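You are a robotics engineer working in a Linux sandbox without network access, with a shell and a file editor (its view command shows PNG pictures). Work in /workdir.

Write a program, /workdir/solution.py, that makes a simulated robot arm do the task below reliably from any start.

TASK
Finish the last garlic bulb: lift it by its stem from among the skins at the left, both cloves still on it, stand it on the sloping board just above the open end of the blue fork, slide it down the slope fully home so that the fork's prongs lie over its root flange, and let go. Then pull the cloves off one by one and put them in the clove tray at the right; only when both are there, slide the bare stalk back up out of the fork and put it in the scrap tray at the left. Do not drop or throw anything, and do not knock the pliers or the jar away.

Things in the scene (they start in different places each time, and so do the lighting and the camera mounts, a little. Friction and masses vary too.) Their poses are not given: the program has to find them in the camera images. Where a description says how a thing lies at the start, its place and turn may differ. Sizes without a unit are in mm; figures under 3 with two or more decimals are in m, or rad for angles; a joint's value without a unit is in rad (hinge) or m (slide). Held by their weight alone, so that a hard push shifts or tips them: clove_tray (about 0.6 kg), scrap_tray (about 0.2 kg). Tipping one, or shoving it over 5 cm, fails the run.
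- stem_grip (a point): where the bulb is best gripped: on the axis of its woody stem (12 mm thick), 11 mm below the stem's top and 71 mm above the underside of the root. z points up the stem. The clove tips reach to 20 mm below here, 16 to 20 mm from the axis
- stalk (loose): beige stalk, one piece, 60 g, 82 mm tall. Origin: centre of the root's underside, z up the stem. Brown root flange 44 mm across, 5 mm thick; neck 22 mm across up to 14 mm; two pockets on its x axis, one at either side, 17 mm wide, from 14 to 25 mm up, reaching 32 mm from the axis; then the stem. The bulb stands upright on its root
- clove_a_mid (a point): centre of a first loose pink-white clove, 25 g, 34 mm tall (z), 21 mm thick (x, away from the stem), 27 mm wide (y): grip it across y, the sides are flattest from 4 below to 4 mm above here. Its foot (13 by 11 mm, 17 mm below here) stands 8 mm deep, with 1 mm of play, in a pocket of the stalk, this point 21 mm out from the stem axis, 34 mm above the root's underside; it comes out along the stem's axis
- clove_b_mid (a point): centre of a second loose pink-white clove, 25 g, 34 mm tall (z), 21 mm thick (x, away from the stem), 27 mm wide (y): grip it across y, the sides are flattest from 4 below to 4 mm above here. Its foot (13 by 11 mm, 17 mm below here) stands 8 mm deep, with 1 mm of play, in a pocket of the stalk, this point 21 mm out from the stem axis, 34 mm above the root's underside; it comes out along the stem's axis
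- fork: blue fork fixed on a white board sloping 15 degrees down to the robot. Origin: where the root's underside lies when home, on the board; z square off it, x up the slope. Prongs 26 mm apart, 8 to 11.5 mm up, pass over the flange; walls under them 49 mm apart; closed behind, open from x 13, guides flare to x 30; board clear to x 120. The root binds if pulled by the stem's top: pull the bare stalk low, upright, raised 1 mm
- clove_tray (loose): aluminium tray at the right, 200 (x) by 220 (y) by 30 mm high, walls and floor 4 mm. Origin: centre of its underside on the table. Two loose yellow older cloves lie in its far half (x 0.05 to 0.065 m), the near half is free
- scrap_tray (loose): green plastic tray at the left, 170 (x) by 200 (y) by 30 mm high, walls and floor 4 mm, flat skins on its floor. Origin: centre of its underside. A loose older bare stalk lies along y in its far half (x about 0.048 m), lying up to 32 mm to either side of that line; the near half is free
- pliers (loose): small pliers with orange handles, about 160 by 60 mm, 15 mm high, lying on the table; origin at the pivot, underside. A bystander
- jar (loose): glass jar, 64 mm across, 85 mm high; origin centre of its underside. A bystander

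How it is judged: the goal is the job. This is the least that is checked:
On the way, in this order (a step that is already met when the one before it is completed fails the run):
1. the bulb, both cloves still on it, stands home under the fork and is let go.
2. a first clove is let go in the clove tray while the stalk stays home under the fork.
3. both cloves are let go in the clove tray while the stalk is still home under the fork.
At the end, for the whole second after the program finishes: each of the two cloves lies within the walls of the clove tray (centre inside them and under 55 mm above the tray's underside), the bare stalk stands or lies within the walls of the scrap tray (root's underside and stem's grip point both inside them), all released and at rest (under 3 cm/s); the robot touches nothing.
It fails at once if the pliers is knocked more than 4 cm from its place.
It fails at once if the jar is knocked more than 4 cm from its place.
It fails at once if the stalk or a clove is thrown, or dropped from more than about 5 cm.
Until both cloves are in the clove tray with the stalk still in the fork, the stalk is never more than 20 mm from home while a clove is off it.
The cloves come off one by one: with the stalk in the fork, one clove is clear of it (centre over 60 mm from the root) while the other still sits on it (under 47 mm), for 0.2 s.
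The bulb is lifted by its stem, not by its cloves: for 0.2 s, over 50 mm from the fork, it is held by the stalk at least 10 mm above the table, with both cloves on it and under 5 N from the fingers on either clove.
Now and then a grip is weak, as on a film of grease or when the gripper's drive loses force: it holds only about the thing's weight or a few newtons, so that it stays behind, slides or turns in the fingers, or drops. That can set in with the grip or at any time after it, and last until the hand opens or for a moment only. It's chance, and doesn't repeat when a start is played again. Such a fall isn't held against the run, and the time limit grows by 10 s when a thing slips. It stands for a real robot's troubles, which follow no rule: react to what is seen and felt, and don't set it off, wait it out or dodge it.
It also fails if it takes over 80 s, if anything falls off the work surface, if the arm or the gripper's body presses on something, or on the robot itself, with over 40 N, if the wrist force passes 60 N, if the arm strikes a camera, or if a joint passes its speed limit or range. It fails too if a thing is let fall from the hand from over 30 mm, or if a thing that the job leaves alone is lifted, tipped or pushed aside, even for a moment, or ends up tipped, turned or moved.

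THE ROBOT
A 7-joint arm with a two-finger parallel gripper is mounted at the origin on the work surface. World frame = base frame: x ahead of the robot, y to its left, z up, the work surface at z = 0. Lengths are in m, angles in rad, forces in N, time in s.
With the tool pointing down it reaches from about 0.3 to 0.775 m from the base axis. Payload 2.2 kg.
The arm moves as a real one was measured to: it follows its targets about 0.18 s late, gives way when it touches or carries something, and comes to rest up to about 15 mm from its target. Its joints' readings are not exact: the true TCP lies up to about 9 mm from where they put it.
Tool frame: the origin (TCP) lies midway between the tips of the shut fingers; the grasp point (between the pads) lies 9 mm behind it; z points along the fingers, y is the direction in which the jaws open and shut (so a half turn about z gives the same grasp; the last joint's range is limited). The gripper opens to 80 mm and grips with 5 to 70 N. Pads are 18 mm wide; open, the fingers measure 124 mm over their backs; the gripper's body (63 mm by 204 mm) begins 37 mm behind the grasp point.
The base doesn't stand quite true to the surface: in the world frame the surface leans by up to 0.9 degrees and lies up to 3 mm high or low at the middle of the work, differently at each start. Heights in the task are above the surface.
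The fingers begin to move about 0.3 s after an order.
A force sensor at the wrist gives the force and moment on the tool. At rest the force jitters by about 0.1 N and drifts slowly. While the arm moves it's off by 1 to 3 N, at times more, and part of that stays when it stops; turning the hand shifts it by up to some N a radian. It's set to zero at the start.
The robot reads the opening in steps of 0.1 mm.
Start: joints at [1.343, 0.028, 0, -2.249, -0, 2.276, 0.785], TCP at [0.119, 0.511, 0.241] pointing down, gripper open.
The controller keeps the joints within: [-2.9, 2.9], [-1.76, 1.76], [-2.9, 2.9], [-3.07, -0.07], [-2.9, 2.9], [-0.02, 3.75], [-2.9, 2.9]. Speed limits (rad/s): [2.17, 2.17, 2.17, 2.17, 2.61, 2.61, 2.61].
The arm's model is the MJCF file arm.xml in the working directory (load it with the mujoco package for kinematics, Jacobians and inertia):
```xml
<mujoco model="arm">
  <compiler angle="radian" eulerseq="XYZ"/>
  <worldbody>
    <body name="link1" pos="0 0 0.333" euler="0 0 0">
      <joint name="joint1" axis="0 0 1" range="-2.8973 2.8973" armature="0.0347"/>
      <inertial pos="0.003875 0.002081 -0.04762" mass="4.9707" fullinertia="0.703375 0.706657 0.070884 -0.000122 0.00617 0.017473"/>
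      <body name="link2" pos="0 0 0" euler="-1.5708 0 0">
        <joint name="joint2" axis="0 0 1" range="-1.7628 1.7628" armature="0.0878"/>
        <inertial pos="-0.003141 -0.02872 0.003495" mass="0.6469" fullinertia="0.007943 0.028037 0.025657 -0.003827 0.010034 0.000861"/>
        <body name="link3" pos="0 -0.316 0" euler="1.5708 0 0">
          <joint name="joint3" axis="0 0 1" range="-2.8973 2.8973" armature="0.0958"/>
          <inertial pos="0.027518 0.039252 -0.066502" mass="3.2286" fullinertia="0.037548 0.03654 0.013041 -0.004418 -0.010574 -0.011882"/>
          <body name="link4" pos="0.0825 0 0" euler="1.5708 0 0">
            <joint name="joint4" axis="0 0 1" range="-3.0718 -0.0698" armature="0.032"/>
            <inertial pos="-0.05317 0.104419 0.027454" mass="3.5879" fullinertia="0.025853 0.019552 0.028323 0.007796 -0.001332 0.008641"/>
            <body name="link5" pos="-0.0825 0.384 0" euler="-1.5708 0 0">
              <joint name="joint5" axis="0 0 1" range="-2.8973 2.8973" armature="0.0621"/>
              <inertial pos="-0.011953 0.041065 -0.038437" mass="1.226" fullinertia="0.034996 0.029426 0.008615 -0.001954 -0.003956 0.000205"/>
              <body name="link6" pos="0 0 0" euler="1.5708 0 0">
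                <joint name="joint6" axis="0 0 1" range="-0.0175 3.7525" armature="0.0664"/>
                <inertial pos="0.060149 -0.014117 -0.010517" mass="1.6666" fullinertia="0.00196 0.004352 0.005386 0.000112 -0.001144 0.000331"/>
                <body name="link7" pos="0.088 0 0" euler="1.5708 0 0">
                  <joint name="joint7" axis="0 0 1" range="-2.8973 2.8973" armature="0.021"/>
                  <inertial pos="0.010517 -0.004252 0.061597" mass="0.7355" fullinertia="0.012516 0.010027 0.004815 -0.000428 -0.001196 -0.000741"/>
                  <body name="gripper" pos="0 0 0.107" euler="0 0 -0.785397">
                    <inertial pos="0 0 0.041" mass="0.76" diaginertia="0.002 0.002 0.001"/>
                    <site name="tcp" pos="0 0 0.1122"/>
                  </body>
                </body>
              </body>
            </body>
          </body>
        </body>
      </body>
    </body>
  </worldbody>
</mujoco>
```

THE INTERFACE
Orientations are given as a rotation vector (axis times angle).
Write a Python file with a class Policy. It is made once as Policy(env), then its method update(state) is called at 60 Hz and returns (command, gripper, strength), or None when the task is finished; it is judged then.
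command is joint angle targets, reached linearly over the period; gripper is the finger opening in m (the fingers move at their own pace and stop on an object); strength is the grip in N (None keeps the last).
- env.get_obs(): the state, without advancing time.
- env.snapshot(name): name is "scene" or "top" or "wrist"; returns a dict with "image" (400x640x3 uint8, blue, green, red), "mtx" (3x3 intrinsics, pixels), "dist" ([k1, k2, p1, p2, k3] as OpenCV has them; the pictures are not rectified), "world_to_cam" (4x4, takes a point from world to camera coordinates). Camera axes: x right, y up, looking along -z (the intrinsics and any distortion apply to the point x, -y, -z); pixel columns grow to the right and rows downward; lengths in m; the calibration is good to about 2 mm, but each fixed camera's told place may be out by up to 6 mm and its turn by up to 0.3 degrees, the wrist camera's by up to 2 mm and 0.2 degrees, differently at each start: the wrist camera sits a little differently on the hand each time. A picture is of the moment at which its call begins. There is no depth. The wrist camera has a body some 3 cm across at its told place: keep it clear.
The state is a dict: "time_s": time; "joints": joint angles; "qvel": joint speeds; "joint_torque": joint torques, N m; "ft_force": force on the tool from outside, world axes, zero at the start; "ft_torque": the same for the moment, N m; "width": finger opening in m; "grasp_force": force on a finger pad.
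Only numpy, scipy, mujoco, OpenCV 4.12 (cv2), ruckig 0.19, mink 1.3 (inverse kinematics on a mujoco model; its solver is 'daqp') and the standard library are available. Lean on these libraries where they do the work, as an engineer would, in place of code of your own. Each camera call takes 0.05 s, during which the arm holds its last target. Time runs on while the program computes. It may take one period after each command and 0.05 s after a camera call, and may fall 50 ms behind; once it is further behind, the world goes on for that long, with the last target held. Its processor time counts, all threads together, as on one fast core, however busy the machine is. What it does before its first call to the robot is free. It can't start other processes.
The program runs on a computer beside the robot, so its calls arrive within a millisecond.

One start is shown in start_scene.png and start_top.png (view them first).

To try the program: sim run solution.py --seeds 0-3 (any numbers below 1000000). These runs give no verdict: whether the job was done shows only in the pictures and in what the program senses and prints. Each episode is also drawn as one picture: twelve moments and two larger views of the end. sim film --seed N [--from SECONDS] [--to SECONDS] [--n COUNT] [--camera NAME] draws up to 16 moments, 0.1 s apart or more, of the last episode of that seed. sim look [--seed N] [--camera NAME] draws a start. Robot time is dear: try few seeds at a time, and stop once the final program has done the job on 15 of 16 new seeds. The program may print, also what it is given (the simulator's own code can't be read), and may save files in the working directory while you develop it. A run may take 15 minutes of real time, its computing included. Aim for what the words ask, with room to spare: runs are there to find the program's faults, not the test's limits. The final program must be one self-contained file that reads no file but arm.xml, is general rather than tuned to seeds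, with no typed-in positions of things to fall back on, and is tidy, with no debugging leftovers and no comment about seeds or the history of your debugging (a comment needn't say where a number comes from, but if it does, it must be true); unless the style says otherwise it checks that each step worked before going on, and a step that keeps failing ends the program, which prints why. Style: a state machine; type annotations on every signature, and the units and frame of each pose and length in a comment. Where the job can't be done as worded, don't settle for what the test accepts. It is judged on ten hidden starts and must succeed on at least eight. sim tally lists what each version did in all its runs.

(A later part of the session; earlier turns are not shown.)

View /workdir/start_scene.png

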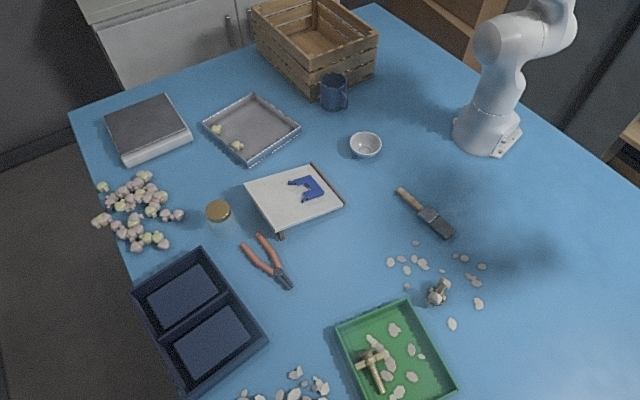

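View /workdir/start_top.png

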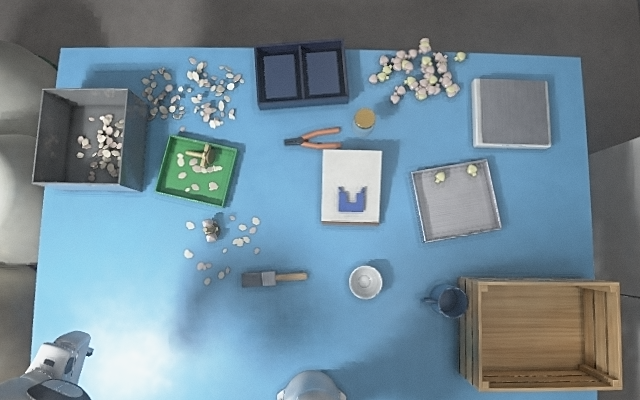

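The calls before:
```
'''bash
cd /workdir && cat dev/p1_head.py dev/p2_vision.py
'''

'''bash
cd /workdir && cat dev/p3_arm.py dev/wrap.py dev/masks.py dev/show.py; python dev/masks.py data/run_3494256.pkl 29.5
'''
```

```text
"""Finish a garlic bulb: seat it in the fork, pull both cloves off, discard the stalk.

Conventions: lengths are in m, angles in rad, forces in N and times in s, unless a comment
says mm or px. A Pose is a 4x4 matrix from a thing's frame to the world (= robot base) frame,
unless a comment names another frame. The hand's frame is the tool frame moved to the grasp
point: z along the fingers, y the way the jaws move, x towards the wrist camera.
"""
from __future__ import annotations

import copy
from collections import Counter, deque
from collections.abc import Callable, Generator, Sequence
from dataclasses import dataclass
from enum import Enum, auto
from itertools import product
from typing import Any

import cv2
import mink
import mujoco
import numpy as np
import ruckig
from scipy.interpolate import PchipInterpolator
from scipy.ndimage import map_coordinates
from scipy.optimize import least_squares
from scipy.spatial import ConvexHull
from scipy.spatial.transform import Rotation

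cv2.setNumThreads(1)

Array = np.ndarray
Pose = np.ndarray
MM = 1e-3  # m
DT = 1 / 60  # s, control period
FIXED = 1e-4  # m or rad, the doubt of a coordinate that a fit is to leave alone


# ---------------------------------------------------------------- geometry

def shift(x: float = 0.0, y: float = 0.0, z: float = 0.0) -> Pose:
    """Translation, m."""
    pose = np.eye(4)
    pose[:3, 3] = x, y, z
    return pose


def turn(x: float = 0.0, y: float = 0.0, z: float = 0.0) -> Pose:
    """Rotation by a rotation vector, rad."""
    pose = np.eye(4)
    pose[:3, :3] = cv2.Rodrigues(np.array([x, y, z], float))[0]
    return pose


def apply(pose: Pose, points: Array) -> Array:
    """Points (m) of the pose's own frame, in the frame that the pose is given in."""
    return points @ pose[:3, :3].T + pose[:3, 3]


def relative(frame: Pose, pose: Pose) -> Pose:
    """The pose in the given frame."""
    return np.linalg.solve(frame, pose)


def heading(pose: Pose) -> float:
    """Angle of the pose's x axis about z of the frame that it is given in, rad."""
    return float(np.arctan2(pose[1, 0], pose[0, 0]))


def lean(pose: Pose) -> float:
    """Angle between the pose's z axis and z of the frame that it is given in, rad."""
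    return float(np.arccos(np.clip(pose[2, 2], -1, 1)))


def handy(frame: Pose) -> Pose:
    """The frame or its half turn about z, whichever keeps the last joint further from its limits."""
    return frame if np.cos(heading(frame) - np.radians(75)) >= 0 else frame @ turn(z=np.pi)


DOWN = turn(x=np.pi)  # a hand that points down the z axis of a frame, its camera on that frame's x
ACROSS = turn(z=np.pi / 2)  # camera to the left and jaws fore and aft; in the fork, cloves left and right
UP = np.array([0.0, 0.0, 1.0])  # world


# ---------------------------------------------------------------- shapes

class Paint(Enum):
    """Colours as (log red/green, log green/blue), which shade hardly changes."""
    TABLE = (-0.30, -0.19)
    BOARD = (0.00, 0.02)
    METAL = (-0.01, -0.01)
    GREEN = (-0.50, 0.38)
    FORK = (-0.22, -0.55)
    STALK = (0.08, 0.20)
    CLOVE = (0.09, 0.03)


@dataclass
class Part:
    """A convex piece of a thing."""
    paint: Paint | None  # None: it only hides what is behind it
    corners: Array  # m, in the thing's frame


Shape = list[Part]


def prism(paint: Paint | None, outline: Sequence[tuple[float, float]], z0: float, z1: float) -> Part:
    """An outline in x and y, drawn out from z0 to z1; all mm."""
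    return Part(paint, MM * np.array([(x, y, z) for x, y in outline for z in (z0, z1)], float))


def box(paint: Paint | None, x: tuple[float, float], y: tuple[float, float],
        z: tuple[float, float]) -> Part:
    """A box from its spans, mm."""
    return prism(paint, list(product(x, y)), *z)


def rod(paint: Paint, radius: float, z0: float, z1: float) -> Part:
    """A cylinder about z; all mm."""
    angles = np.linspace(0, 2 * np.pi, 20, endpoint=False)
    return prism(paint, [(radius * np.cos(a), radius * np.sin(a)) for a in angles], z0, z1)


def placed(pose: Pose, shape: Shape) -> Shape:
    """The shape moved by the pose."""
    return [Part(part.paint, apply(pose, part.corners)) for part in shape]


def clove_shape() -> Shape:
    """A clove about its centre: rounded-square sections that taper to a tip, and the foot."""
    angles = np.linspace(0, 2 * np.pi, 20, endpoint=False) + np.pi / 20
    circle = np.c_[np.cos(angles), np.sin(angles)]
    section = np.sign(circle) * np.abs(circle) ** 0.55 * (10.5, 13.5)  # mm
    levels = [(-9, 0.5, 0), (-5, 0.97, 0), (3, 0.97, 0), (9, 0.68, -1), (17, 0.16, -3)]  # z mm, scale, x mm
    body = np.vstack([np.c_[section * scale + (x, 0), np.full(20, z)] for z, scale, x in levels])
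    return [Part(Paint.CLOVE, MM * body), box(Paint.CLOVE, (-6, 6), (-5, 5), (-17, -8))]


def finger_shape(width: float) -> Shape:
    """What the fingers, `width` m apart, and the palm hide from the wrist camera; hand frame."""
    gap = width / 2 / MM  # mm
    parts = [box(None, (-33, 16), (-105, 105), (-60, -37))]
    for side in (-1, 1):
        parts.append(box(None, (-9, 9), (side * (gap - 2), side * (gap + 14)), (-10, 9)))
        slant = [(x, side * (gap + y), z) for x in (-10, 10) for y, z in ((7, -9), (15, -7), (10, -40), (28, -40))]
        parts.append(Part(None, MM * np.array(slant)))
    return parts


def fork_shape() -> Shape:
    """The fork in its own frame: bridge, back wall, and on each side a prong, a wall and a guide."""
    parts = [box(Paint.FORK, (-39, -13.5), (-34, 34), (8, 11.5)), box(Paint.FORK, (-39, -24), (-34, 34), (0, 8))]
    for side in (-1, 1):
        guide = [(13, 24.5 * side), (30, 32 * side), (28, 36.5 * side), (11, 29 * side)]
        parts += [box(Paint.FORK, (-39, 13), (13 * side, 34 * side), (8, 11.5)),
                  box(Paint.FORK, (-39, 13), (24.5 * side, 34 * side), (0, 8)), prism(Paint.FORK, guide, 0, 11.5)]
    return parts


def bulb_shape(sides: Sequence[int], sag: float = 0.0) -> Shape:
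    """The stalk with cloves on the given sides, in the stalk's frame; the cloves lean `sag` rad towards its y."""
    leaning = shift(z=20 * MM) @ turn(x=-sag) @ shift(z=-20 * MM)
    return STALK + [part for side in sides for part in placed(leaning @ CLOVE_SEATS[side], CLOVE)]


def bulb_shapes(sides: Sequence[int], stalk: Pose) -> list[Shape]:
    """How the bulb may look at that pose: on a slope the cloves may lean over in their pockets."""
    downhill = -stalk[2, 1]  # sine of the slope along the stalk's y
    sags = (0.0, np.sign(downhill) * 0.2) if sides and abs(downhill) > 0.1 else (0.0,)  # rad
    return [bulb_shape(sides, sag) for sag in sags]


@dataclass
class Tray:
    """An open tray, 30 mm high, with walls and floor 4 mm thick."""
    paint: Paint
    x: float  # mm, half its length
    y: float  # mm, half its width
    pose: Pose  # of the centre of its underside

    def rim(self) -> Shape:
        """Its top as a flat plate, in its own frame."""
        return [box(self.paint, (-self.x, self.x), (-self.y, self.y), (29, 30))]

    def walls(self) -> Shape:
        """Its walls, in its own frame."""
        x, y = self.x, self.y
        return [wall for side in (-1, 1) for wall in (box(None, (side * x, side * (x - 4)), (-y, y), (0, 30)),
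                                                      box(None, (-x, x), (side * y, side * (y - 4)), (0, 30)))]

    def holds(self, points: Array) -> bool:
        """Whether the world points (m) all lie between its walls."""
        return bool(np.all(np.abs(apply(np.linalg.inv(self.pose), points)[..., :2]) / MM < (self.x - 4, self.y - 4)))

    def spot(self, y: float) -> Pose:
        """A place on its floor, `y` m to the left, between the near wall and the older things in the far half."""
        return self.pose @ shift(-35 * MM, y, TRAY_FLOOR)


def cloud(shape: Shape) -> Array:
    """Points (m, shape's frame) some 6 mm apart that fill the parts."""
    points = []
    for part in shape:
        spans = zip(part.corners.min(0), part.corners.max(0))
        axes = [np.linspace(low, high, int((high - low) / (6 * MM)) + 2) for low, high in spans]
        grid = np.stack(np.meshgrid(*axes), axis=-1).reshape(-1, 3)
        faces = ConvexHull(part.corners).equations
        inside = (grid @ faces[:, :3].T + faces[:, 3]).max(1) < 0.1 * MM
        points += [grid[inside], part.corners]
    return np.vstack(points)


def clearance(hand: Pose, opening: float, obstacles: Array) -> float:
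    """Least distance (m) from world points to the hand, whose fingers close from `opening` m to 20 mm;
    negative if a point is inside."""
    gap = opening / 2 / MM  # mm
    # Spans (mm, hand frame, y mirrored) of a pad, a finger and the palm; then the camera.
    low = MM * np.array([(-9, 10, -9), (-10, 16, -39), (-32, -102, -137), (55, -33, -98)])
    high = MM * np.array([(9, gap + 13, 9), (10, gap + 24, -9), (32, 102, -37), (87, 33, -66)])
    points = apply(np.linalg.inv(hand), obstacles)[:, None]
    points[..., 1] = np.abs(points[..., 1])
    return float(np.maximum(low - points, points - high).max(2).min(initial=1.0))


def plan_grasp(place: Pose, yaws: Sequence[float], opening: float, obstacles: Array) -> tuple[Pose, Pose, float]:
    """How to grip a low thing that lies along the x of the surface frame `place`, the hand turned by one of
    the yaws: the turned surface frame, the hand's pose in it, and its clearance (m) of the world points."""
    options = []
    for yaw, tilt, aside, lift in product(yaws, (0, -0.35, 0.35, -0.7, 0.7), (0, -5 * MM, 5 * MM), (0, 5 * MM, 10 * MM)):
        pad_reach = 9 * MM * (np.cos(tilt) + abs(np.sin(tilt)))  # m below the grasp point
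        stance = shift(aside, 0, pad_reach + 2 * MM + lift) @ turn(y=tilt) @ DOWN
        awkwardness = MM * (2 * abs(np.sin(2 * yaw)) + abs(yaw) + abs(tilt)) + abs(aside) / 6 + lift / 3  # m
        options.append((awkwardness, handy(place @ turn(z=yaw)), stance))
    near = obstacles[np.linalg.norm(obstacles - place[:3, 3], axis=1) < 0.13]
    best, merit = (place, DOWN, -np.inf), -np.inf
    for awkwardness, frame, stance in sorted(options, key=lambda option: option[0]):
        if AMPLE_ROOM - awkwardness <= merit:
            break
        room = min(clearance(frame @ stance, opening, near), AMPLE_ROOM)
        if room - awkwardness > merit:
            best, merit = (frame, stance, room), room - awkwardness
    return best


AMPLE_ROOM = 5 * MM  # m, beyond which more clearance is worth nothing
SLOPE = np.radians(15)  # rad, of the board
STEM_WIDTH = 12 * MM  # m
CLOVE_WIDTH = 27 * MM  # m, across its y
TRAY_FLOOR = 4 * MM  # m, above the tray's underside

# Each clove's pose in the stalk's frame, by the side of the stalk's x axis that it sits on.
CLOVE_SEATS = {1: shift(21 * MM, 0, 34 * MM), -1: turn(z=np.pi) @ shift(21 * MM, 0, 34 * MM)}
CLOVE = clove_shape()
STALK = [rod(Paint.STALK, 22, 0, 5), rod(Paint.STALK, 11, 5, 26),
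         box(Paint.STALK, (-32, 32), (-8.5, 8.5), (14, 25)), box(Paint.STALK, (-5, 5), (-17, 17), (15, 21)),
         rod(Paint.STALK, 6, 26, 54), rod(Paint.STALK, 6, 54, 77), rod(Paint.STALK, 6, 77, 82)]
FORK = fork_shape()
BOARD = box(Paint.BOARD, (-72, 131), (-80, 80), (-8, 0))  # fork's frame
BOARD_LIP = box(None, (-78, -72), (-80, 80), (0, 10))  # fork's frame

# A fallen thing in a frame that lies on the surface under it and whose x runs along it.
LYING_CLOVES = [shift(z=12 * MM) @ turn(y=np.pi / 2) @ turn(z=roll) for roll in (0, np.pi / 2)]
LYING_STALK = shift(z=13.5 * MM) @ turn(y=np.radians(101.5)) @ turn(z=np.pi / 2) @ shift(z=-45 * MM)


# ---------------------------------------------------------------- vision

def likeness(chroma: Array, paint: Paint) -> Array:
    """A measure that is high for the paint and low for what the paint is usually seen against."""
    red, yellow = chroma[..., 0], chroma[..., 1]
    if paint is Paint.FORK:
        return np.clip(-yellow - 0.02, 0, 0.5)
    if paint is Paint.GREEN:
        return np.clip(yellow - red - 0.2, 0, 0.5)
    if paint is Paint.STALK:
        return np.minimum(red + np.minimum(yellow, 4 * (red + 0.15)), 0.3) / 2
    return np.minimum(red, 0.1 if paint is Paint.CLOVE else 0.0)


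def contrast(chroma: Array, paint: Paint, ground: Paint) -> Array:
    """How much more like the paint than the ground is; whatever is less like it counts as ground."""
    return np.maximum(likeness(chroma, paint) - likeness(np.array(ground.value), paint), -0.02)


class View:
    """An undistorted picture with its camera."""

    def __init__(self, snapshot: dict[str, Any], hidden: Shape | None = None) -> None:
        matrix = np.asarray(snapshot["mtx"], float)
        size = snapshot["image"].shape[1::-1]
        maps = cv2.initUndistortRectifyMap(matrix, np.asarray(snapshot["dist"], float), None, matrix, size, cv2.CV_16SC2)
        image = cv2.remap(snapshot["image"], *maps, cv2.INTER_LINEAR, borderMode=cv2.BORDER_REPLICATE)
        level = cv2.log(cv2.GaussianBlur(image.astype(np.float32), (0, 0), 0.7) + 8)
        self.chroma = np.dstack([level[..., 2] - level[..., 1], level[..., 1] - level[..., 0]])
        cast = self.chroma[:280:4, ::4].reshape(-1, 2) - Paint.BOARD.value  # the rows above the fingers
        white = np.all(np.abs(cast) < 0.07, axis=1)
        if white.mean() > 0.1:
            self.chroma -= np.median(cast[white], axis=0).astype(np.float32)
        self.grey = cv2.GaussianBlur(cv2.cvtColor(image, cv2.COLOR_BGR2GRAY).astype(np.float32), (0, 0), 0.5)
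        world_to_cam = np.asarray(snapshot["world_to_cam"], float)
        self.projection = matrix @ np.diag([1.0, -1.0, -1.0]) @ world_to_cam[:3]  # world m to px
        self.eye = np.linalg.inv(world_to_cam)[:3, 3]  # m, world
        self.hidden = hidden or []  # world frame

    def project(self, points: Array) -> Array:
        """World points (m) to px."""
        rays = apply(self.projection, points)
        return rays[..., :2] / np.maximum(rays[..., 2:], 0.01)

    def on_plane(self, pixels: Array, plane: Pose) -> Array:
        """The world points (m) of the plane's z = 0 that are seen at the pixels."""
        homography = np.linalg.inv((self.projection @ plane)[:, [0, 1, 3]])
        rays = pixels @ homography[:, :2].T + homography[:, 2]
        return apply(plane, rays / rays[..., 2:] * (1, 1, 0))

    def distances(self, shape: Shape) -> Array:
        """From the camera to the middle of each part of a world-frame shape, m."""
        return np.array([np.linalg.norm(part.corners.mean(0) - self.eye) for part in shape])

    def draw(self, shape: Shape) -> Array:
        """Per pixel the index of the nearest part of a world-frame shape, or -1."""
        labels = np.full(self.chroma.shape[:2], -1, np.int16)
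        for index in np.argsort(-self.distances(shape)):
            corners = np.round(16 * self.project(shape[index].corners)).astype(np.int32)
            cv2.fillConvexPoly(labels, cv2.convexHull(corners), int(index), shift=4)
        return labels

    def mask(self, paint: Paint) -> Array:
        """Which pixels show the colour of a clove, or else of the stalk."""
        red, yellow = np.moveaxis(self.chroma - Paint.BOARD.value, 2, 0)
        if paint is Paint.CLOVE:
            found = (red > 0.025) & (red < 0.15) & (yellow > -0.04) & (yellow < np.minimum(red + 0.02, 0.09))
        else:
            found = (yellow > 0.06) & (red > -0.03) & (red < yellow + 0.05)
        found &= self.draw(self.hidden) < 0
        return cv2.morphologyEx(found.astype(np.uint8), cv2.MORPH_OPEN, np.ones((3, 3), np.uint8)) > 0

    def blobs(self, mask: Array, height: float) -> list[tuple[Array, float]]:
        """Centre (px) and area (m^2, were it at world z = `height` m) of each patch of the mask."""
        _, _, stats, centres = cv2.connectedComponentsWithStats(mask.astype(np.uint8))
        found = []
        for centre, pixels in zip(centres[1:], stats[1:, cv2.CC_STAT_AREA]):
            here, right, below = self.on_plane(centre + ((0, 0), (1, 0), (0, 1)), shift(z=height))
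            found.append((centre, pixels * float(np.linalg.norm(np.cross(right - here, below - here)))))
        return found


def search(view: View, shape: Shape, guesses: Sequence[Pose], ground: Paint, reach: float,
           margin: float = 8 * MM) -> tuple[Pose, float]:
    """Template match: the best of the guesses, slid up to about `reach` m in its own x and y,
    and its correlation. `margin` m of the ground around the shape is part of the template."""
    paints = sorted({part.paint for part in shape}, key=lambda paint: paint.name)

    def features(chroma: Array) -> Array:
        return np.dstack([contrast(chroma, paint, ground) for paint in paints]).astype(np.float32)

    picture = features(view.chroma)
    palette = features(np.array([[part.paint.value for part in shape] + [ground.value]]))[0]
    best = guesses[0], -1.0
    for guess in guesses:
        labels = view.draw(placed(guess, shape))
        origin, beside = view.project(apply(guess, np.array([[0, 0, 0], [MM, MM, 0]])))
        scale = np.linalg.norm(beside - origin) / (MM * np.sqrt(2))  # px per m
        mask = cv2.dilate((labels >= 0).astype(np.uint8), np.ones((3, 3)), iterations=int(margin * scale + 1))
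        x, y, w, h = cv2.boundingRect(mask)
        if w == 0:
            continue
        pad = int(reach * scale) + 1
        x0, y0 = max(x - pad, 0), max(y - pad, 0)
        template = cv2.GaussianBlur(palette[labels[y:y + h, x:x + w]], (0, 0), 1.0)
        scores = cv2.matchTemplate(picture[y0:y + h + pad, x0:x + w + pad], template,
                                   cv2.TM_CCOEFF_NORMED, mask=mask[y:y + h, x:x + w])
        scores[~(np.abs(scores) <= 1)] = -1  # featureless ground has no correlation
        _, score, _, (column, row) = cv2.minMaxLoc(scores)
        if score > best[1]:
            found = guess.copy()
            found[:3, 3] = view.on_plane(origin + (x0 + column - x, y0 + row - y), guess)
            best = found, score
    return best


def outline_edges(view: View, shape: Shape, pose: Pose, ground: Paint, span: int,
                  others: Shape) -> tuple[Array, Array, Array, Array]:
    """Sample the shape's visible outline and look `span` px to either side for the colour edge.

    Returns the samples (m, shape's frame), their outward normals in the picture, the edges (px)
    and which samples have a clear edge. `others` (world frame) may hide some of the outline."""
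    world = placed(pose, shape)
    covered = view.draw(world) >= 0
    covered[:span + 2] = covered[-span - 2:] = covered[:, :span + 2] = covered[:, -span - 2:] = True
    screens, screen_distances = view.draw(view.hidden + others), np.r_[view.distances(view.hidden + others), np.inf]
    steps = np.arange(-span - 2, span + 2.1, 0.5)  # px
    results = []
    for part, moved, distance in zip(shape, world, view.distances(world)):
        pixels = view.project(moved.corners)
        hull = cv2.convexHull(pixels.astype(np.float32), returnPoints=False)[:, 0]
        hull = np.r_[hull, hull[0]]
        sides = np.diff(pixels[hull], axis=0)
        along = np.r_[0, np.cumsum(np.linalg.norm(sides, axis=1))]
        at = np.arange(1.0, along[-1], 3.0)
        points = np.stack([np.interp(at, along, column) for column in part.corners[hull].T], axis=1)
        normals = sides[np.searchsorted(along, at) - 1][:, ::-1] * (1, -1)
        normals /= np.linalg.norm(normals, axis=1, keepdims=True)
        centres = view.project(apply(pose, points))
        column, row = np.clip(np.round(centres + 2.5 * normals), 0, np.array(covered.shape[::-1]) - 1).astype(int).T
        keep = ~covered[row, column] & (screen_distances[screens[row, column]] > distance)
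        points, normals, centres = points[keep], normals[keep], centres[keep]
        line = centres[:, None] + steps[:, None] * normals[:, None]
        chroma = np.stack([map_coordinates(view.chroma[..., k], [line[..., 1], line[..., 0]], order=1)
                           for k in (0, 1)], axis=-1)
        full = contrast(np.array(part.paint.value), part.paint, ground)
        profile = contrast(chroma, part.paint, ground) / full
        drop = profile[:, :-4] - profile[:, 4:]
        rough = steps[2:-2][np.argmax(drop * np.exp(-0.5 * (steps[2:-2] / span) ** 2), axis=1), None]
        near = np.abs(steps[2:-2] - rough) <= 2
        clear = np.max(drop * near, axis=1, initial=0) > min(0.15, 0.03 / full)
        # Colour bleeds over a few pixels; brightness, where it changes too, places the edge better.
        grey = map_coordinates(view.grey, [line[..., 1], line[..., 0]], order=1)
        sharpness = np.abs(grey[:, 1:-3] - grey[:, 3:-1]) + 8 * np.maximum(drop, 0)
        weight = (near * sharpness + 1e-6) ** 6
        results.append((points, normals, centres + (weight @ steps[2:-2] / weight.sum(1))[:, None] * normals, clear))
    points, normals, edges, clear = (np.concatenate(column) for column in zip(*results))
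    return points, normals, edges, clear


def refine(view: View, shape: Shape, guess: Pose, ground: Paint, doubt: Sequence[float],
           others: Shape | None = None, spans: Sequence[int] = (8, 5, 3)) -> tuple[Pose, float]:
    """Fit the shape's outline to the picture; returns the pose and the share of outline that fits.

    `doubt` says how far the guess may be out along (m) and about (rad) its own x, y and z."""
    spread = np.asarray(doubt, float)

    def pose_at(change: Array) -> Pose:
        step = change * spread
        return guess @ shift(*step[:3]) @ turn(*step[3:])

    def misfit(change: Array) -> Array:
        return ((view.project(apply(pose_at(change), points)) - edges) * normals).sum(1)[clear]  # px

    def cost(change: Array) -> Array:
        return np.r_[np.arcsinh(misfit(change)), 2 * change]

    change = np.zeros(6)  # in units of the doubt
    for span in spans:
        points, normals, edges, clear = outline_edges(view, shape, pose_at(change), ground, span, others or [])
        change = least_squares(cost, change, method="lm", max_nfev=40, xtol=1e-3).x
    return pose_at(change), float(np.sum(np.abs(misfit(change)) < 3.0) / max(len(points), 40))


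def best_fit(view: View, shapes: Sequence[Shape], guesses: Sequence[Pose], ground: Paint,
             doubt: Sequence[float]) -> tuple[Pose, float]:
    """The best result of `refine` over several shapes and guesses."""
    return max((refine(view, shape, guess, ground, doubt) for shape, guess in product(shapes, guesses)),
               key=lambda result: result[1])


def spun(base: Pose, span: float, count: int) -> list[Pose]:
    """`count` poses turned about the base's z, evenly over `span` rad centred on the base."""
    return [base @ turn(z=yaw) for yaw in (np.arange(count) - (count - 1) / 2) * span / count]


def find_fork(top: View, scene: View, area: Pose) -> tuple[Pose, float]:
    """The fork's pose, from both fixed cameras, and its fit; it is looked for around `area`."""
    def sloping(poses: list[Pose]) -> list[Pose]:
        return [pose @ turn(y=-SLOPE) for pose in poses]

    fork, _ = search(top, FORK, sloping(spun(area, 1.25, 5)), Paint.BOARD, 0.25, 15 * MM)
    fork, _ = search(top, FORK, sloping(spun(fork @ turn(y=SLOPE), 0.4, 5)), Paint.BOARD, 0.02, 15 * MM)
    aside, _ = search(scene, FORK, [fork], Paint.BOARD, 0.08, 15 * MM)
    point = cv2.triangulatePoints(top.projection, scene.projection,
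                                  top.project(fork[:3, 3]), scene.project(aside[:3, 3]))[:, 0]
    fork[:3, 3] = point[:3] / point[3]
    fork, fit = refine(top, FORK, fork, Paint.BOARD, (5 * MM, 5 * MM, FIXED, FIXED, FIXED, 0.1), spans=(3, 2))
    return shift(*fork[:3, 3]) @ turn(z=heading(fork)) @ turn(y=-SLOPE), fit


def find_tray(top: View, tray: Tray, area: Pose) -> tuple[Pose, float]:
    """The pose and fit of the tray, looked for around `area`."""
    pose, _ = search(top, tray.rim(), spun(area, 1.0, 5), Paint.TABLE, 0.18, 15 * MM)
    return refine(top, tray.rim(), pose, Paint.TABLE, (10 * MM, 10 * MM, FIXED, FIXED, FIXED, 0.2))


def find_bulb(top: View, scene: View, area: Pose) -> tuple[Pose, float]:
    """The pose and score of the standing bulb: the best match in both fixed cameras around `area`."""
    bulb = bulb_shape(list(CLOVE_SEATS))
    unsearched = copy.deepcopy(top)
    matches = []
    for _ in range(3):
        pose, _ = search(unsearched, bulb, spun(area, np.pi, 6), Paint.TABLE, 0.2)
        cv2.circle(unsearched.chroma, top.project(pose[:3, 3]).astype(int).tolist(), 12, Paint.TABLE.value, -1)
        pose, from_above = search(top, bulb, spun(pose, np.pi, 12), Paint.TABLE, 15 * MM)
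        _, from_aside = search(scene, bulb, [pose], Paint.TABLE, 20 * MM)
        matches.append((pose, (2 * from_above + from_aside) / 3))
    return max(matches, key=lambda match: match[1])
```

```text
# ---------------------------------------------------------------- arm

Motion = Generator[None, None, Any]  # yields once per control period


class Blocked(Exception):
    """A move that should have been free could not be made."""


@dataclass(frozen=True)
class Pace:
    """Limits of a move."""
    speed: float  # m/s
    acceleration: float  # m/s^2


FREE, LADEN, GENTLE, CLOSE = Pace(0.45, 1.2), Pace(0.30, 0.8), Pace(0.15, 0.6), Pace(0.11, 0.4)


class Arm:
    """Makes the hand follow a reference pose closely, in spite of the soft, sticky joint servo."""

    # The servo, identified from a recorded run: springs and dampers at the joints (N m/rad, N m s/rad)
    # and at the tool (N/m and N m/rad; N s/m and N m s/rad), joint friction (N m) and dead time (periods).
    JOINT_SPRING = np.diag([40.0, 30, 50, 25, 35, 25, 10])
    JOINT_DAMPER = np.diag([4.0, 6, 5, 5, 3, 2, 1])
    TOOL_SPRING = np.diag([400.0, 400, 400, 15, 15, 15])
    TOOL_DAMPER = np.diag([37.0, 37, 37, 2, 2, 2])
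    FRICTION = np.array([0.79, 1.05, 0.83, 0.88, 0.92, 0.62, 0.59])
    DEAD_TIME = 4
    TCP = shift(z=9 * MM)  # in the hand's frame
    RADIUS = 0.3  # m, converts a turn of the hand into a length of path
    JOINT_SPEED = 1.4  # rad/s, the most that a move asks of any joint
    BUMP = 20.0  # N, ends a free move

    def __init__(self, model: mujoco.MjModel, state: dict[str, Any]) -> None:
        self.model = model
        self.planned = mink.Configuration(model, np.array(state["joints"], float))
        self.sensed = mink.Configuration(model)
        self.reach_task = mink.FrameTask("tcp", "site", position_cost=1.0, orientation_cost=0.3)
        self.posture_task = mink.PostureTask(model, cost=1e-3 * np.array([1, 1, 2, 1, 1, 1, 1]))
        self.limits = [mink.ConfigurationLimit(model, min_distance_from_limits=0.1)]
        self.plan = deque([self.planned.q] * (self.DEAD_TIME + 1), maxlen=self.DEAD_TIME + 1)  # rad, newest last
        self.forces: deque[Array] = deque(maxlen=12)  # N, world, newest last
        self.integral = np.zeros(7)  # N m
        self.opening = float(min(state["width"], 0.08))  # m, ordered
        self.strength = 20.0  # N, ordered
        self.held_at = np.zeros(3)  # m, world, where the fingers last pressed on something
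        self.sense(state)

    def hand_at(self, joints: mink.Configuration) -> Pose:
        """The hand's pose for a configuration."""
        return joints.get_transform_frame_to_world("tcp", "site").as_matrix() @ np.linalg.inv(self.TCP)

    @property
    def goal(self) -> Pose:
        """The reference pose of the hand."""
        return self.hand_at(self.planned)

    def solve(self, joints: mink.Configuration, hand: Pose, unwind: float = 0.0) -> None:
        """Bring a configuration to a nearby hand pose with little joint motion, using the spare
        freedom to take the share `unwind` off the twist of the upper arm and forearm."""
        self.reach_task.set_target(mink.SE3.from_matrix(hand @ self.TCP))
        self.posture_task.set_target(joints.q * (1 - unwind * np.array([0, 0, 1, 0, 1, 0, 0])))
        for _ in range(3):
            tasks = [self.reach_task, self.posture_task]
            joints.integrate_inplace(mink.solve_ik(joints, tasks, 1.0, "daqp", damping=1e-9, limits=self.limits), 1.0)

    def sense(self, state: dict[str, Any]) -> None:
        """Take in the robot's state."""
        self.state = state
        self.width = float(state["width"])  # m
        self.sensed.update(np.array(state["joints"], float))
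        self.hand = self.hand_at(self.sensed)
        self.forces.append(np.array(state["ft_force"], float))
        if state["grasp_force"] > 0.2 and not self.empty():
            self.held_at = self.hand[:3, 3]

    def force(self, periods: int = 4) -> Array:
        """Mean force on the tool over the last periods; N, world."""
        return np.mean(list(self.forces)[-periods:], axis=0)

    def command(self) -> Array:
        """Joint targets (rad) for this period: the reference, with feed-forward and feedback."""
        self.plan.append(self.planned.q)
        speed = (self.plan[-1] - self.plan[-2]) / DT
        acceleration = np.clip((self.plan[-1] - 2 * self.plan[-2] + self.plan[-3]) / DT ** 2, -6, 6)
        error = self.plan[0] - self.sensed.q

        jacobian = self.planned.get_frame_jacobian("tcp", "site")
        spring = self.JOINT_SPRING + jacobian.T @ self.TOOL_SPRING @ jacobian
        damper = self.JOINT_DAMPER + jacobian.T @ self.TOOL_DAMPER @ jacobian
        self.integral = np.clip(self.integral + 2.5 * DT * spring @ np.clip(error, -0.01, 0.01), -3, 3)
        friction = 0.8 * self.FRICTION * np.clip(speed / 0.005 + error / 0.002, -1, 1)
        torque = self.planned.get_inertia_matrix() @ acceleration + damper @ speed + friction + self.integral
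        targets = self.plan[-1] + 0.5 * error + np.linalg.solve(spring, torque)
        return np.clip(targets, self.model.jnt_range[:, 0] + 0.03, self.model.jnt_range[:, 1] - 0.03)

    def wait(self, seconds: float) -> Motion:
        """Hold the reference."""
        for _ in range(round(seconds / DT)):
            yield

    def settle(self, tolerance: float = 1.0 * MM, patience: float = 0.8) -> Motion:
        """Wait, for at most `patience` s, until the hand is still and within `tolerance` m of the reference."""
        for _ in range(round(patience / DT)):
            yield
            if (np.linalg.norm(self.hand[:3, 3] - self.goal[:3, 3]) < tolerance
                    and np.max(np.abs(self.state["qvel"])) < 0.03):
                return

    def move(self, goal: Pose, pace: Pace = FREE, until: Callable[[], bool] | None = None) -> Motion:
        """Move the hand in a straight line, braking early if `until` says so; returns whether it got there."""
        start = self.goal
        line = goal[:3, 3] - start[:3, 3]
        spin = Rotation.from_matrix(relative(start, goal)[:3, :3]).as_rotvec()
        length = max(np.linalg.norm(line), self.RADIUS * np.linalg.norm(spin), 1e-6)  # m
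        count = int(length / (12 * MM)) + 2
        joints = mink.Configuration(self.model, self.planned.q)
        path = [joints.q]
        for share in np.arange(1, count + 1) / count:
            self.solve(joints, shift(*(share * line)) @ start @ turn(*(share * spin)), 5 * length / count)
            path.append(joints.q)
        if np.linalg.norm(self.hand_at(joints)[:3, 3] - goal[:3, 3]) > 3 * MM:
            raise Blocked("the place is out of reach")

        # Where the joints have far to go, as near the wrist's singularity, the path counts as longer.
        strides = np.maximum(length / count, np.abs(np.diff(path, axis=0)).max(1) * pace.speed / self.JOINT_SPEED)
        curve = PchipInterpolator(np.r_[0, np.cumsum(strides)], path)
        timing, now, then = ruckig.Ruckig(1, DT), ruckig.InputParameter(1), ruckig.OutputParameter(1)
        now.target_position = [strides.sum()]
        now.max_velocity, now.max_acceleration = [pace.speed], [pace.acceleration]
        now.max_jerk = [7 * pace.acceleration]
        rest = self.force(12)
        arrived = working = True
        while working:
            working = timing.update(now, then) == ruckig.Result.Working
            then.pass_to_input(now)
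            self.planned.update(curve(min(then.new_position[0], strides.sum())))
            yield
            if arrived and until is not None and until():
                arrived = False
                now.control_interface = ruckig.ControlInterface.Velocity
            if length > 20 * MM and np.linalg.norm(self.force() - rest) > self.BUMP:
                back = -15 * MM * line / max(np.linalg.norm(line), 15 * MM)
                yield from self.nudge(self.hand[:3, 3] - self.goal[:3, 3] + back, 0.3)
                raise Blocked("the hand bumped into something")
        return arrived

    def nudge(self, offset: Array, seconds: float) -> Motion:
        """Shift the reference by a small world vector (m) within the given time."""
        start, count = self.goal, round(seconds / DT)
        for share in (1 - np.cos(np.pi * np.arange(1, count + 1) / count)) / 2:
            self.solve(self.planned, shift(*(share * offset)) @ start)
            yield

    def feel(self, way: Array, distance: float, speed: float, limit: float) -> Motion:
        """Creep `distance` m along the world unit vector `way` at `speed` m/s, yielding to sideways
        forces; stop, and return True, once something resists with `limit` N."""
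        rest, goal = self.force(10), self.goal
        gone, clock = 0.0, 0.0
        while gone < distance:
            clock += DT
            step = speed * DT * min(1.0, clock / 0.15, 0.25 + (distance - gone) / (0.15 * speed))
            gone += step
            force = self.force() - rest
            resistance = -force @ way
            if resistance > limit:
                yield from self.nudge(way * min(0.0, (self.hand[:3, 3] - goal[:3, 3]) @ way), 0.15)
                return True
            sideways = force + resistance * way
            excess = sideways * max(0.0, 1 - 1.5 / max(np.linalg.norm(sideways), 1e-9))  # N beyond the noise
            goal = shift(*(step * way + 2 * MM * DT * excess)) @ goal
            self.solve(self.planned, goal)
            yield
        return False

    def grip(self, strength: float) -> Motion:
        """Shut the fingers with `strength` N and wait until they have stopped."""
        self.opening, self.strength = 0.0, strength
        yield from self.wait(0.4)
        for _ in range(20):
            before = self.width
            yield from self.wait(0.08)
            if abs(self.width - before) < 0.25 * MM:
                return

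    def release(self, opening: float) -> Motion:
        """Open the fingers to `opening` m and wait until they are there."""
        self.opening = opening
        for _ in range(round(1.5 / DT)):
            if abs(self.width - opening) < 3 * MM:
                return
            yield

    def empty(self) -> bool:
        """Whether the fingers have closed on nothing."""
        return self.width < 0.7 * STEM_WIDTH

    def weak(self) -> bool:
        """Whether the fingers press much less than they were told to."""
        return self.state["grasp_force"] < 0.75 * self.strength



# ======== development logging (not part of the solution)
import pickle as _pk, time as _tm, traceback as _tb
np.set_printoptions(precision=1,suppress=True,linewidth=200)
_L={'log':[],'fits':[],'snaps':[],'steps':[]};_P=[None]
_V0=View.__init__
def _vi(s,snap,hidden=None):
    _V0(s,snap,hidden);s.idx=len(_L['snaps']);_L['snaps'].append((snap,hidden,_P[0].arm.state,_P[0].arm.hand))
View.__init__=_vi
_r0=refine
def refine(views,shape,guess,ground,doubt,*a,**k):
    p,f=_r0(views,shape,guess,ground,doubt,*a,**k);d=relative(guess,p)
    _L['fits'].append((views.idx,[(q.paint.name,q.corners) for q in shape],guess,p,f,f"{_P[0].arm.state['time_s']:.1f} {shape[-1].paint.name} f{f:.2f} d{d[:3,3]*1e3} r{Rotation.from_matrix(d[:3,:3]).as_rotvec()*57.3}"))
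    return p,f
_Base=Policy
class Policy(_Base):
    def __init__(s,env):
        _P[0]=s;super().__init__(env)
        for st in Step:
            if hasattr(s,st.name.lower()):
                def mk(n,f):
                    def g():
                        _L['steps'].append((s.arm.state['time_s'],n));return (yield from f())
                    return g
                setattr(s,st.name.lower(),mk(st.name,getattr(s,st.name.lower())))
    def slip(s,v,g):
        r=super().slip(v,g);_L.setdefault('slip',[]).append(round(r*1e3,1));return r
    def patches(s,*a):
        r=super().patches(*a);_L.setdefault('new',[]).append([int(x[1]*1e6) for x in r]);return r
    def inspect(s):
        try: return (yield from super().inspect())
        finally:
            sn=_L['snaps'][-1];v=View.__new__(View);_V0(v,sn[0],sn[1]);pk=v.mask(Paint.CLOVE)
            _L.setdefault('insp',[]).append(f"{relative(s.fork,s.stalk)[:2,3]*1e3}{[round(float(np.mean(pk[v.draw(placed(s.stalk,bulb_shape([k])))==len(STALK)])),2) for k in(-1,1)]}")
    def dump(s):
        print('slip',_L.get('slip'),'new',_L.get('new'),'insp',*_L.get('insp',[]))
        n=f'data/run_{_tm.time_ns()%10**12//10**5}.pkl'
        _L['snaps']=[(a,[q.corners for q in h or []],st,hd) for a,h,st,hd in _L['snaps']];_L['fork']=s.fork;_L['trays']=(s.clove_tray.pose,s.scrap_tray.pose)
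        g=np.array([(l[0]['time_s'],l[0]['grasp_force'],l[0]['width'],l[3]) for l in _L['log']]);ev=[f"{g[i,0]:.1f}s:{g[i-1,1]:.0f}->{g[i+3,1]:.1f}N" for i in range(1,len(g)-3) if g[i,3]==0 and g[i-1,1]>10 and g[i,1]<.7*g[i-1,1]]
        if ev: print('GRIPDROP',ev)
        b={}
        for x in _L['fits']: k=' '.join(x[5].split()[:2]);b[k]=max(b.get(k,0),x[4])
        print('lowfits',[(k,round(v,2)) for k,v in b.items() if v<.6])
        _pk.dump(_L,open(n,'wb'));print(n,' '.join(f'{t:.0f}:{x}' for t,x in _L['steps']))
    def update(s,st):
        try: r=super().update(st)
        except Exception: print(_tb.format_exc());r=None
        _L['log'].append((st,s.arm.goal,s.arm.hand,s.arm.opening,None if r is None else r[0],s.arm.planned.q))
        if r is None or st['time_s']>79: s.dump();return None
        return r
import sys,pickle,numpy as np,cv2
sys.path.insert(0,'.');from solution import *
L=pickle.load(open(sys.argv[1],'rb'));rows=[]
for t in map(float,sys.argv[2:]):
    s=min(L['snaps'],key=lambda s:abs(s[2]['time_s']-t));v=View(s[0],[Part(None,c) for c in s[1]]);g=lambda a,k:cv2.applyColorMap(np.clip(128+a*k,0,255).astype(np.uint8),cv2.COLORMAP_TURBO)
    m=np.dstack([v.mask(Paint.CLOVE),v.mask(Paint.STALK),v.mask(Paint.CLOVE)]).astype(np.uint8)*255
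    rows.append(np.hstack([s[0]['image'],g(v.chroma[...,0],900),m]))
cv2.imwrite('pics/d.png',np.vstack(rows))
import sys,pickle,glob,os,numpy as np,cv2
sys.path.insert(0,'.');import solution as S
from vis import *;from plot import plot
f=sys.argv[1] if len(sys.argv)>1 and sys.argv[1]!='-' else max(glob.glob('data/run_*'),key=os.path.getmtime)
L=pickle.load(open(f,'rb'));log=L['log']
if len(sys.argv)>2: log=[l for l in log if float(sys.argv[2])<=l[0]['time_s']<=float(sys.argv[3])]
t=np.array([l[0]['time_s'] for l in log]);G=np.array([l[1][:3,3] for l in log]);H=np.array([l[2][:3,3] for l in log]);R=L['fork'][:3,:3]
Gd=np.vstack([G[:1]]*5+[G[:-5]])
plot(t,[('hand',H),('err(fork)',np.clip((H-Gd)@R*1e3,-8,8)),('F(fork)',np.array([l[0]['ft_force'] for l in log])@R),('w',[(l[0]['width'],l[3]) for l in log]),('gf',[l[0]['grasp_force'] for l in log]),('qv',[l[0]['qvel'] for l in log])],'pics/a.png',W=1900,H=200)
ims=[];used=set()
for i,sh,g,p,fit,txt in L['fits']:
    print(txt);snap,hid,st,hd=L['snaps'][i];used.add(i)
    if not hid or not t[0]<=st['time_s']<=t[-1]: continue
    v=S.View(snap,[S.Part(None,c) for c in hid]);sh=[S.Part(S.Paint[a],c) for a,c in sh]
    im=overlay(S,snap,v,[(sh,p)],k=1.9,size=200);cv2.putText(im,txt.split(' d')[0],(3,14),0,.5,(0,255,255));ims.append(im)
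for i,(snap,hid,st,hd) in enumerate(L['snaps']):
    if i not in used and i>1 and t[0]<=st['time_s']<=t[-1]:
        im=cv2.resize(snap['image'][:,100:500],(380,380));cv2.putText(im,f"{st['time_s']:.1f}",(3,14),0,.5,(0,255,255));ims.append(im)
grid(ims,5,'pics/b.png')
```

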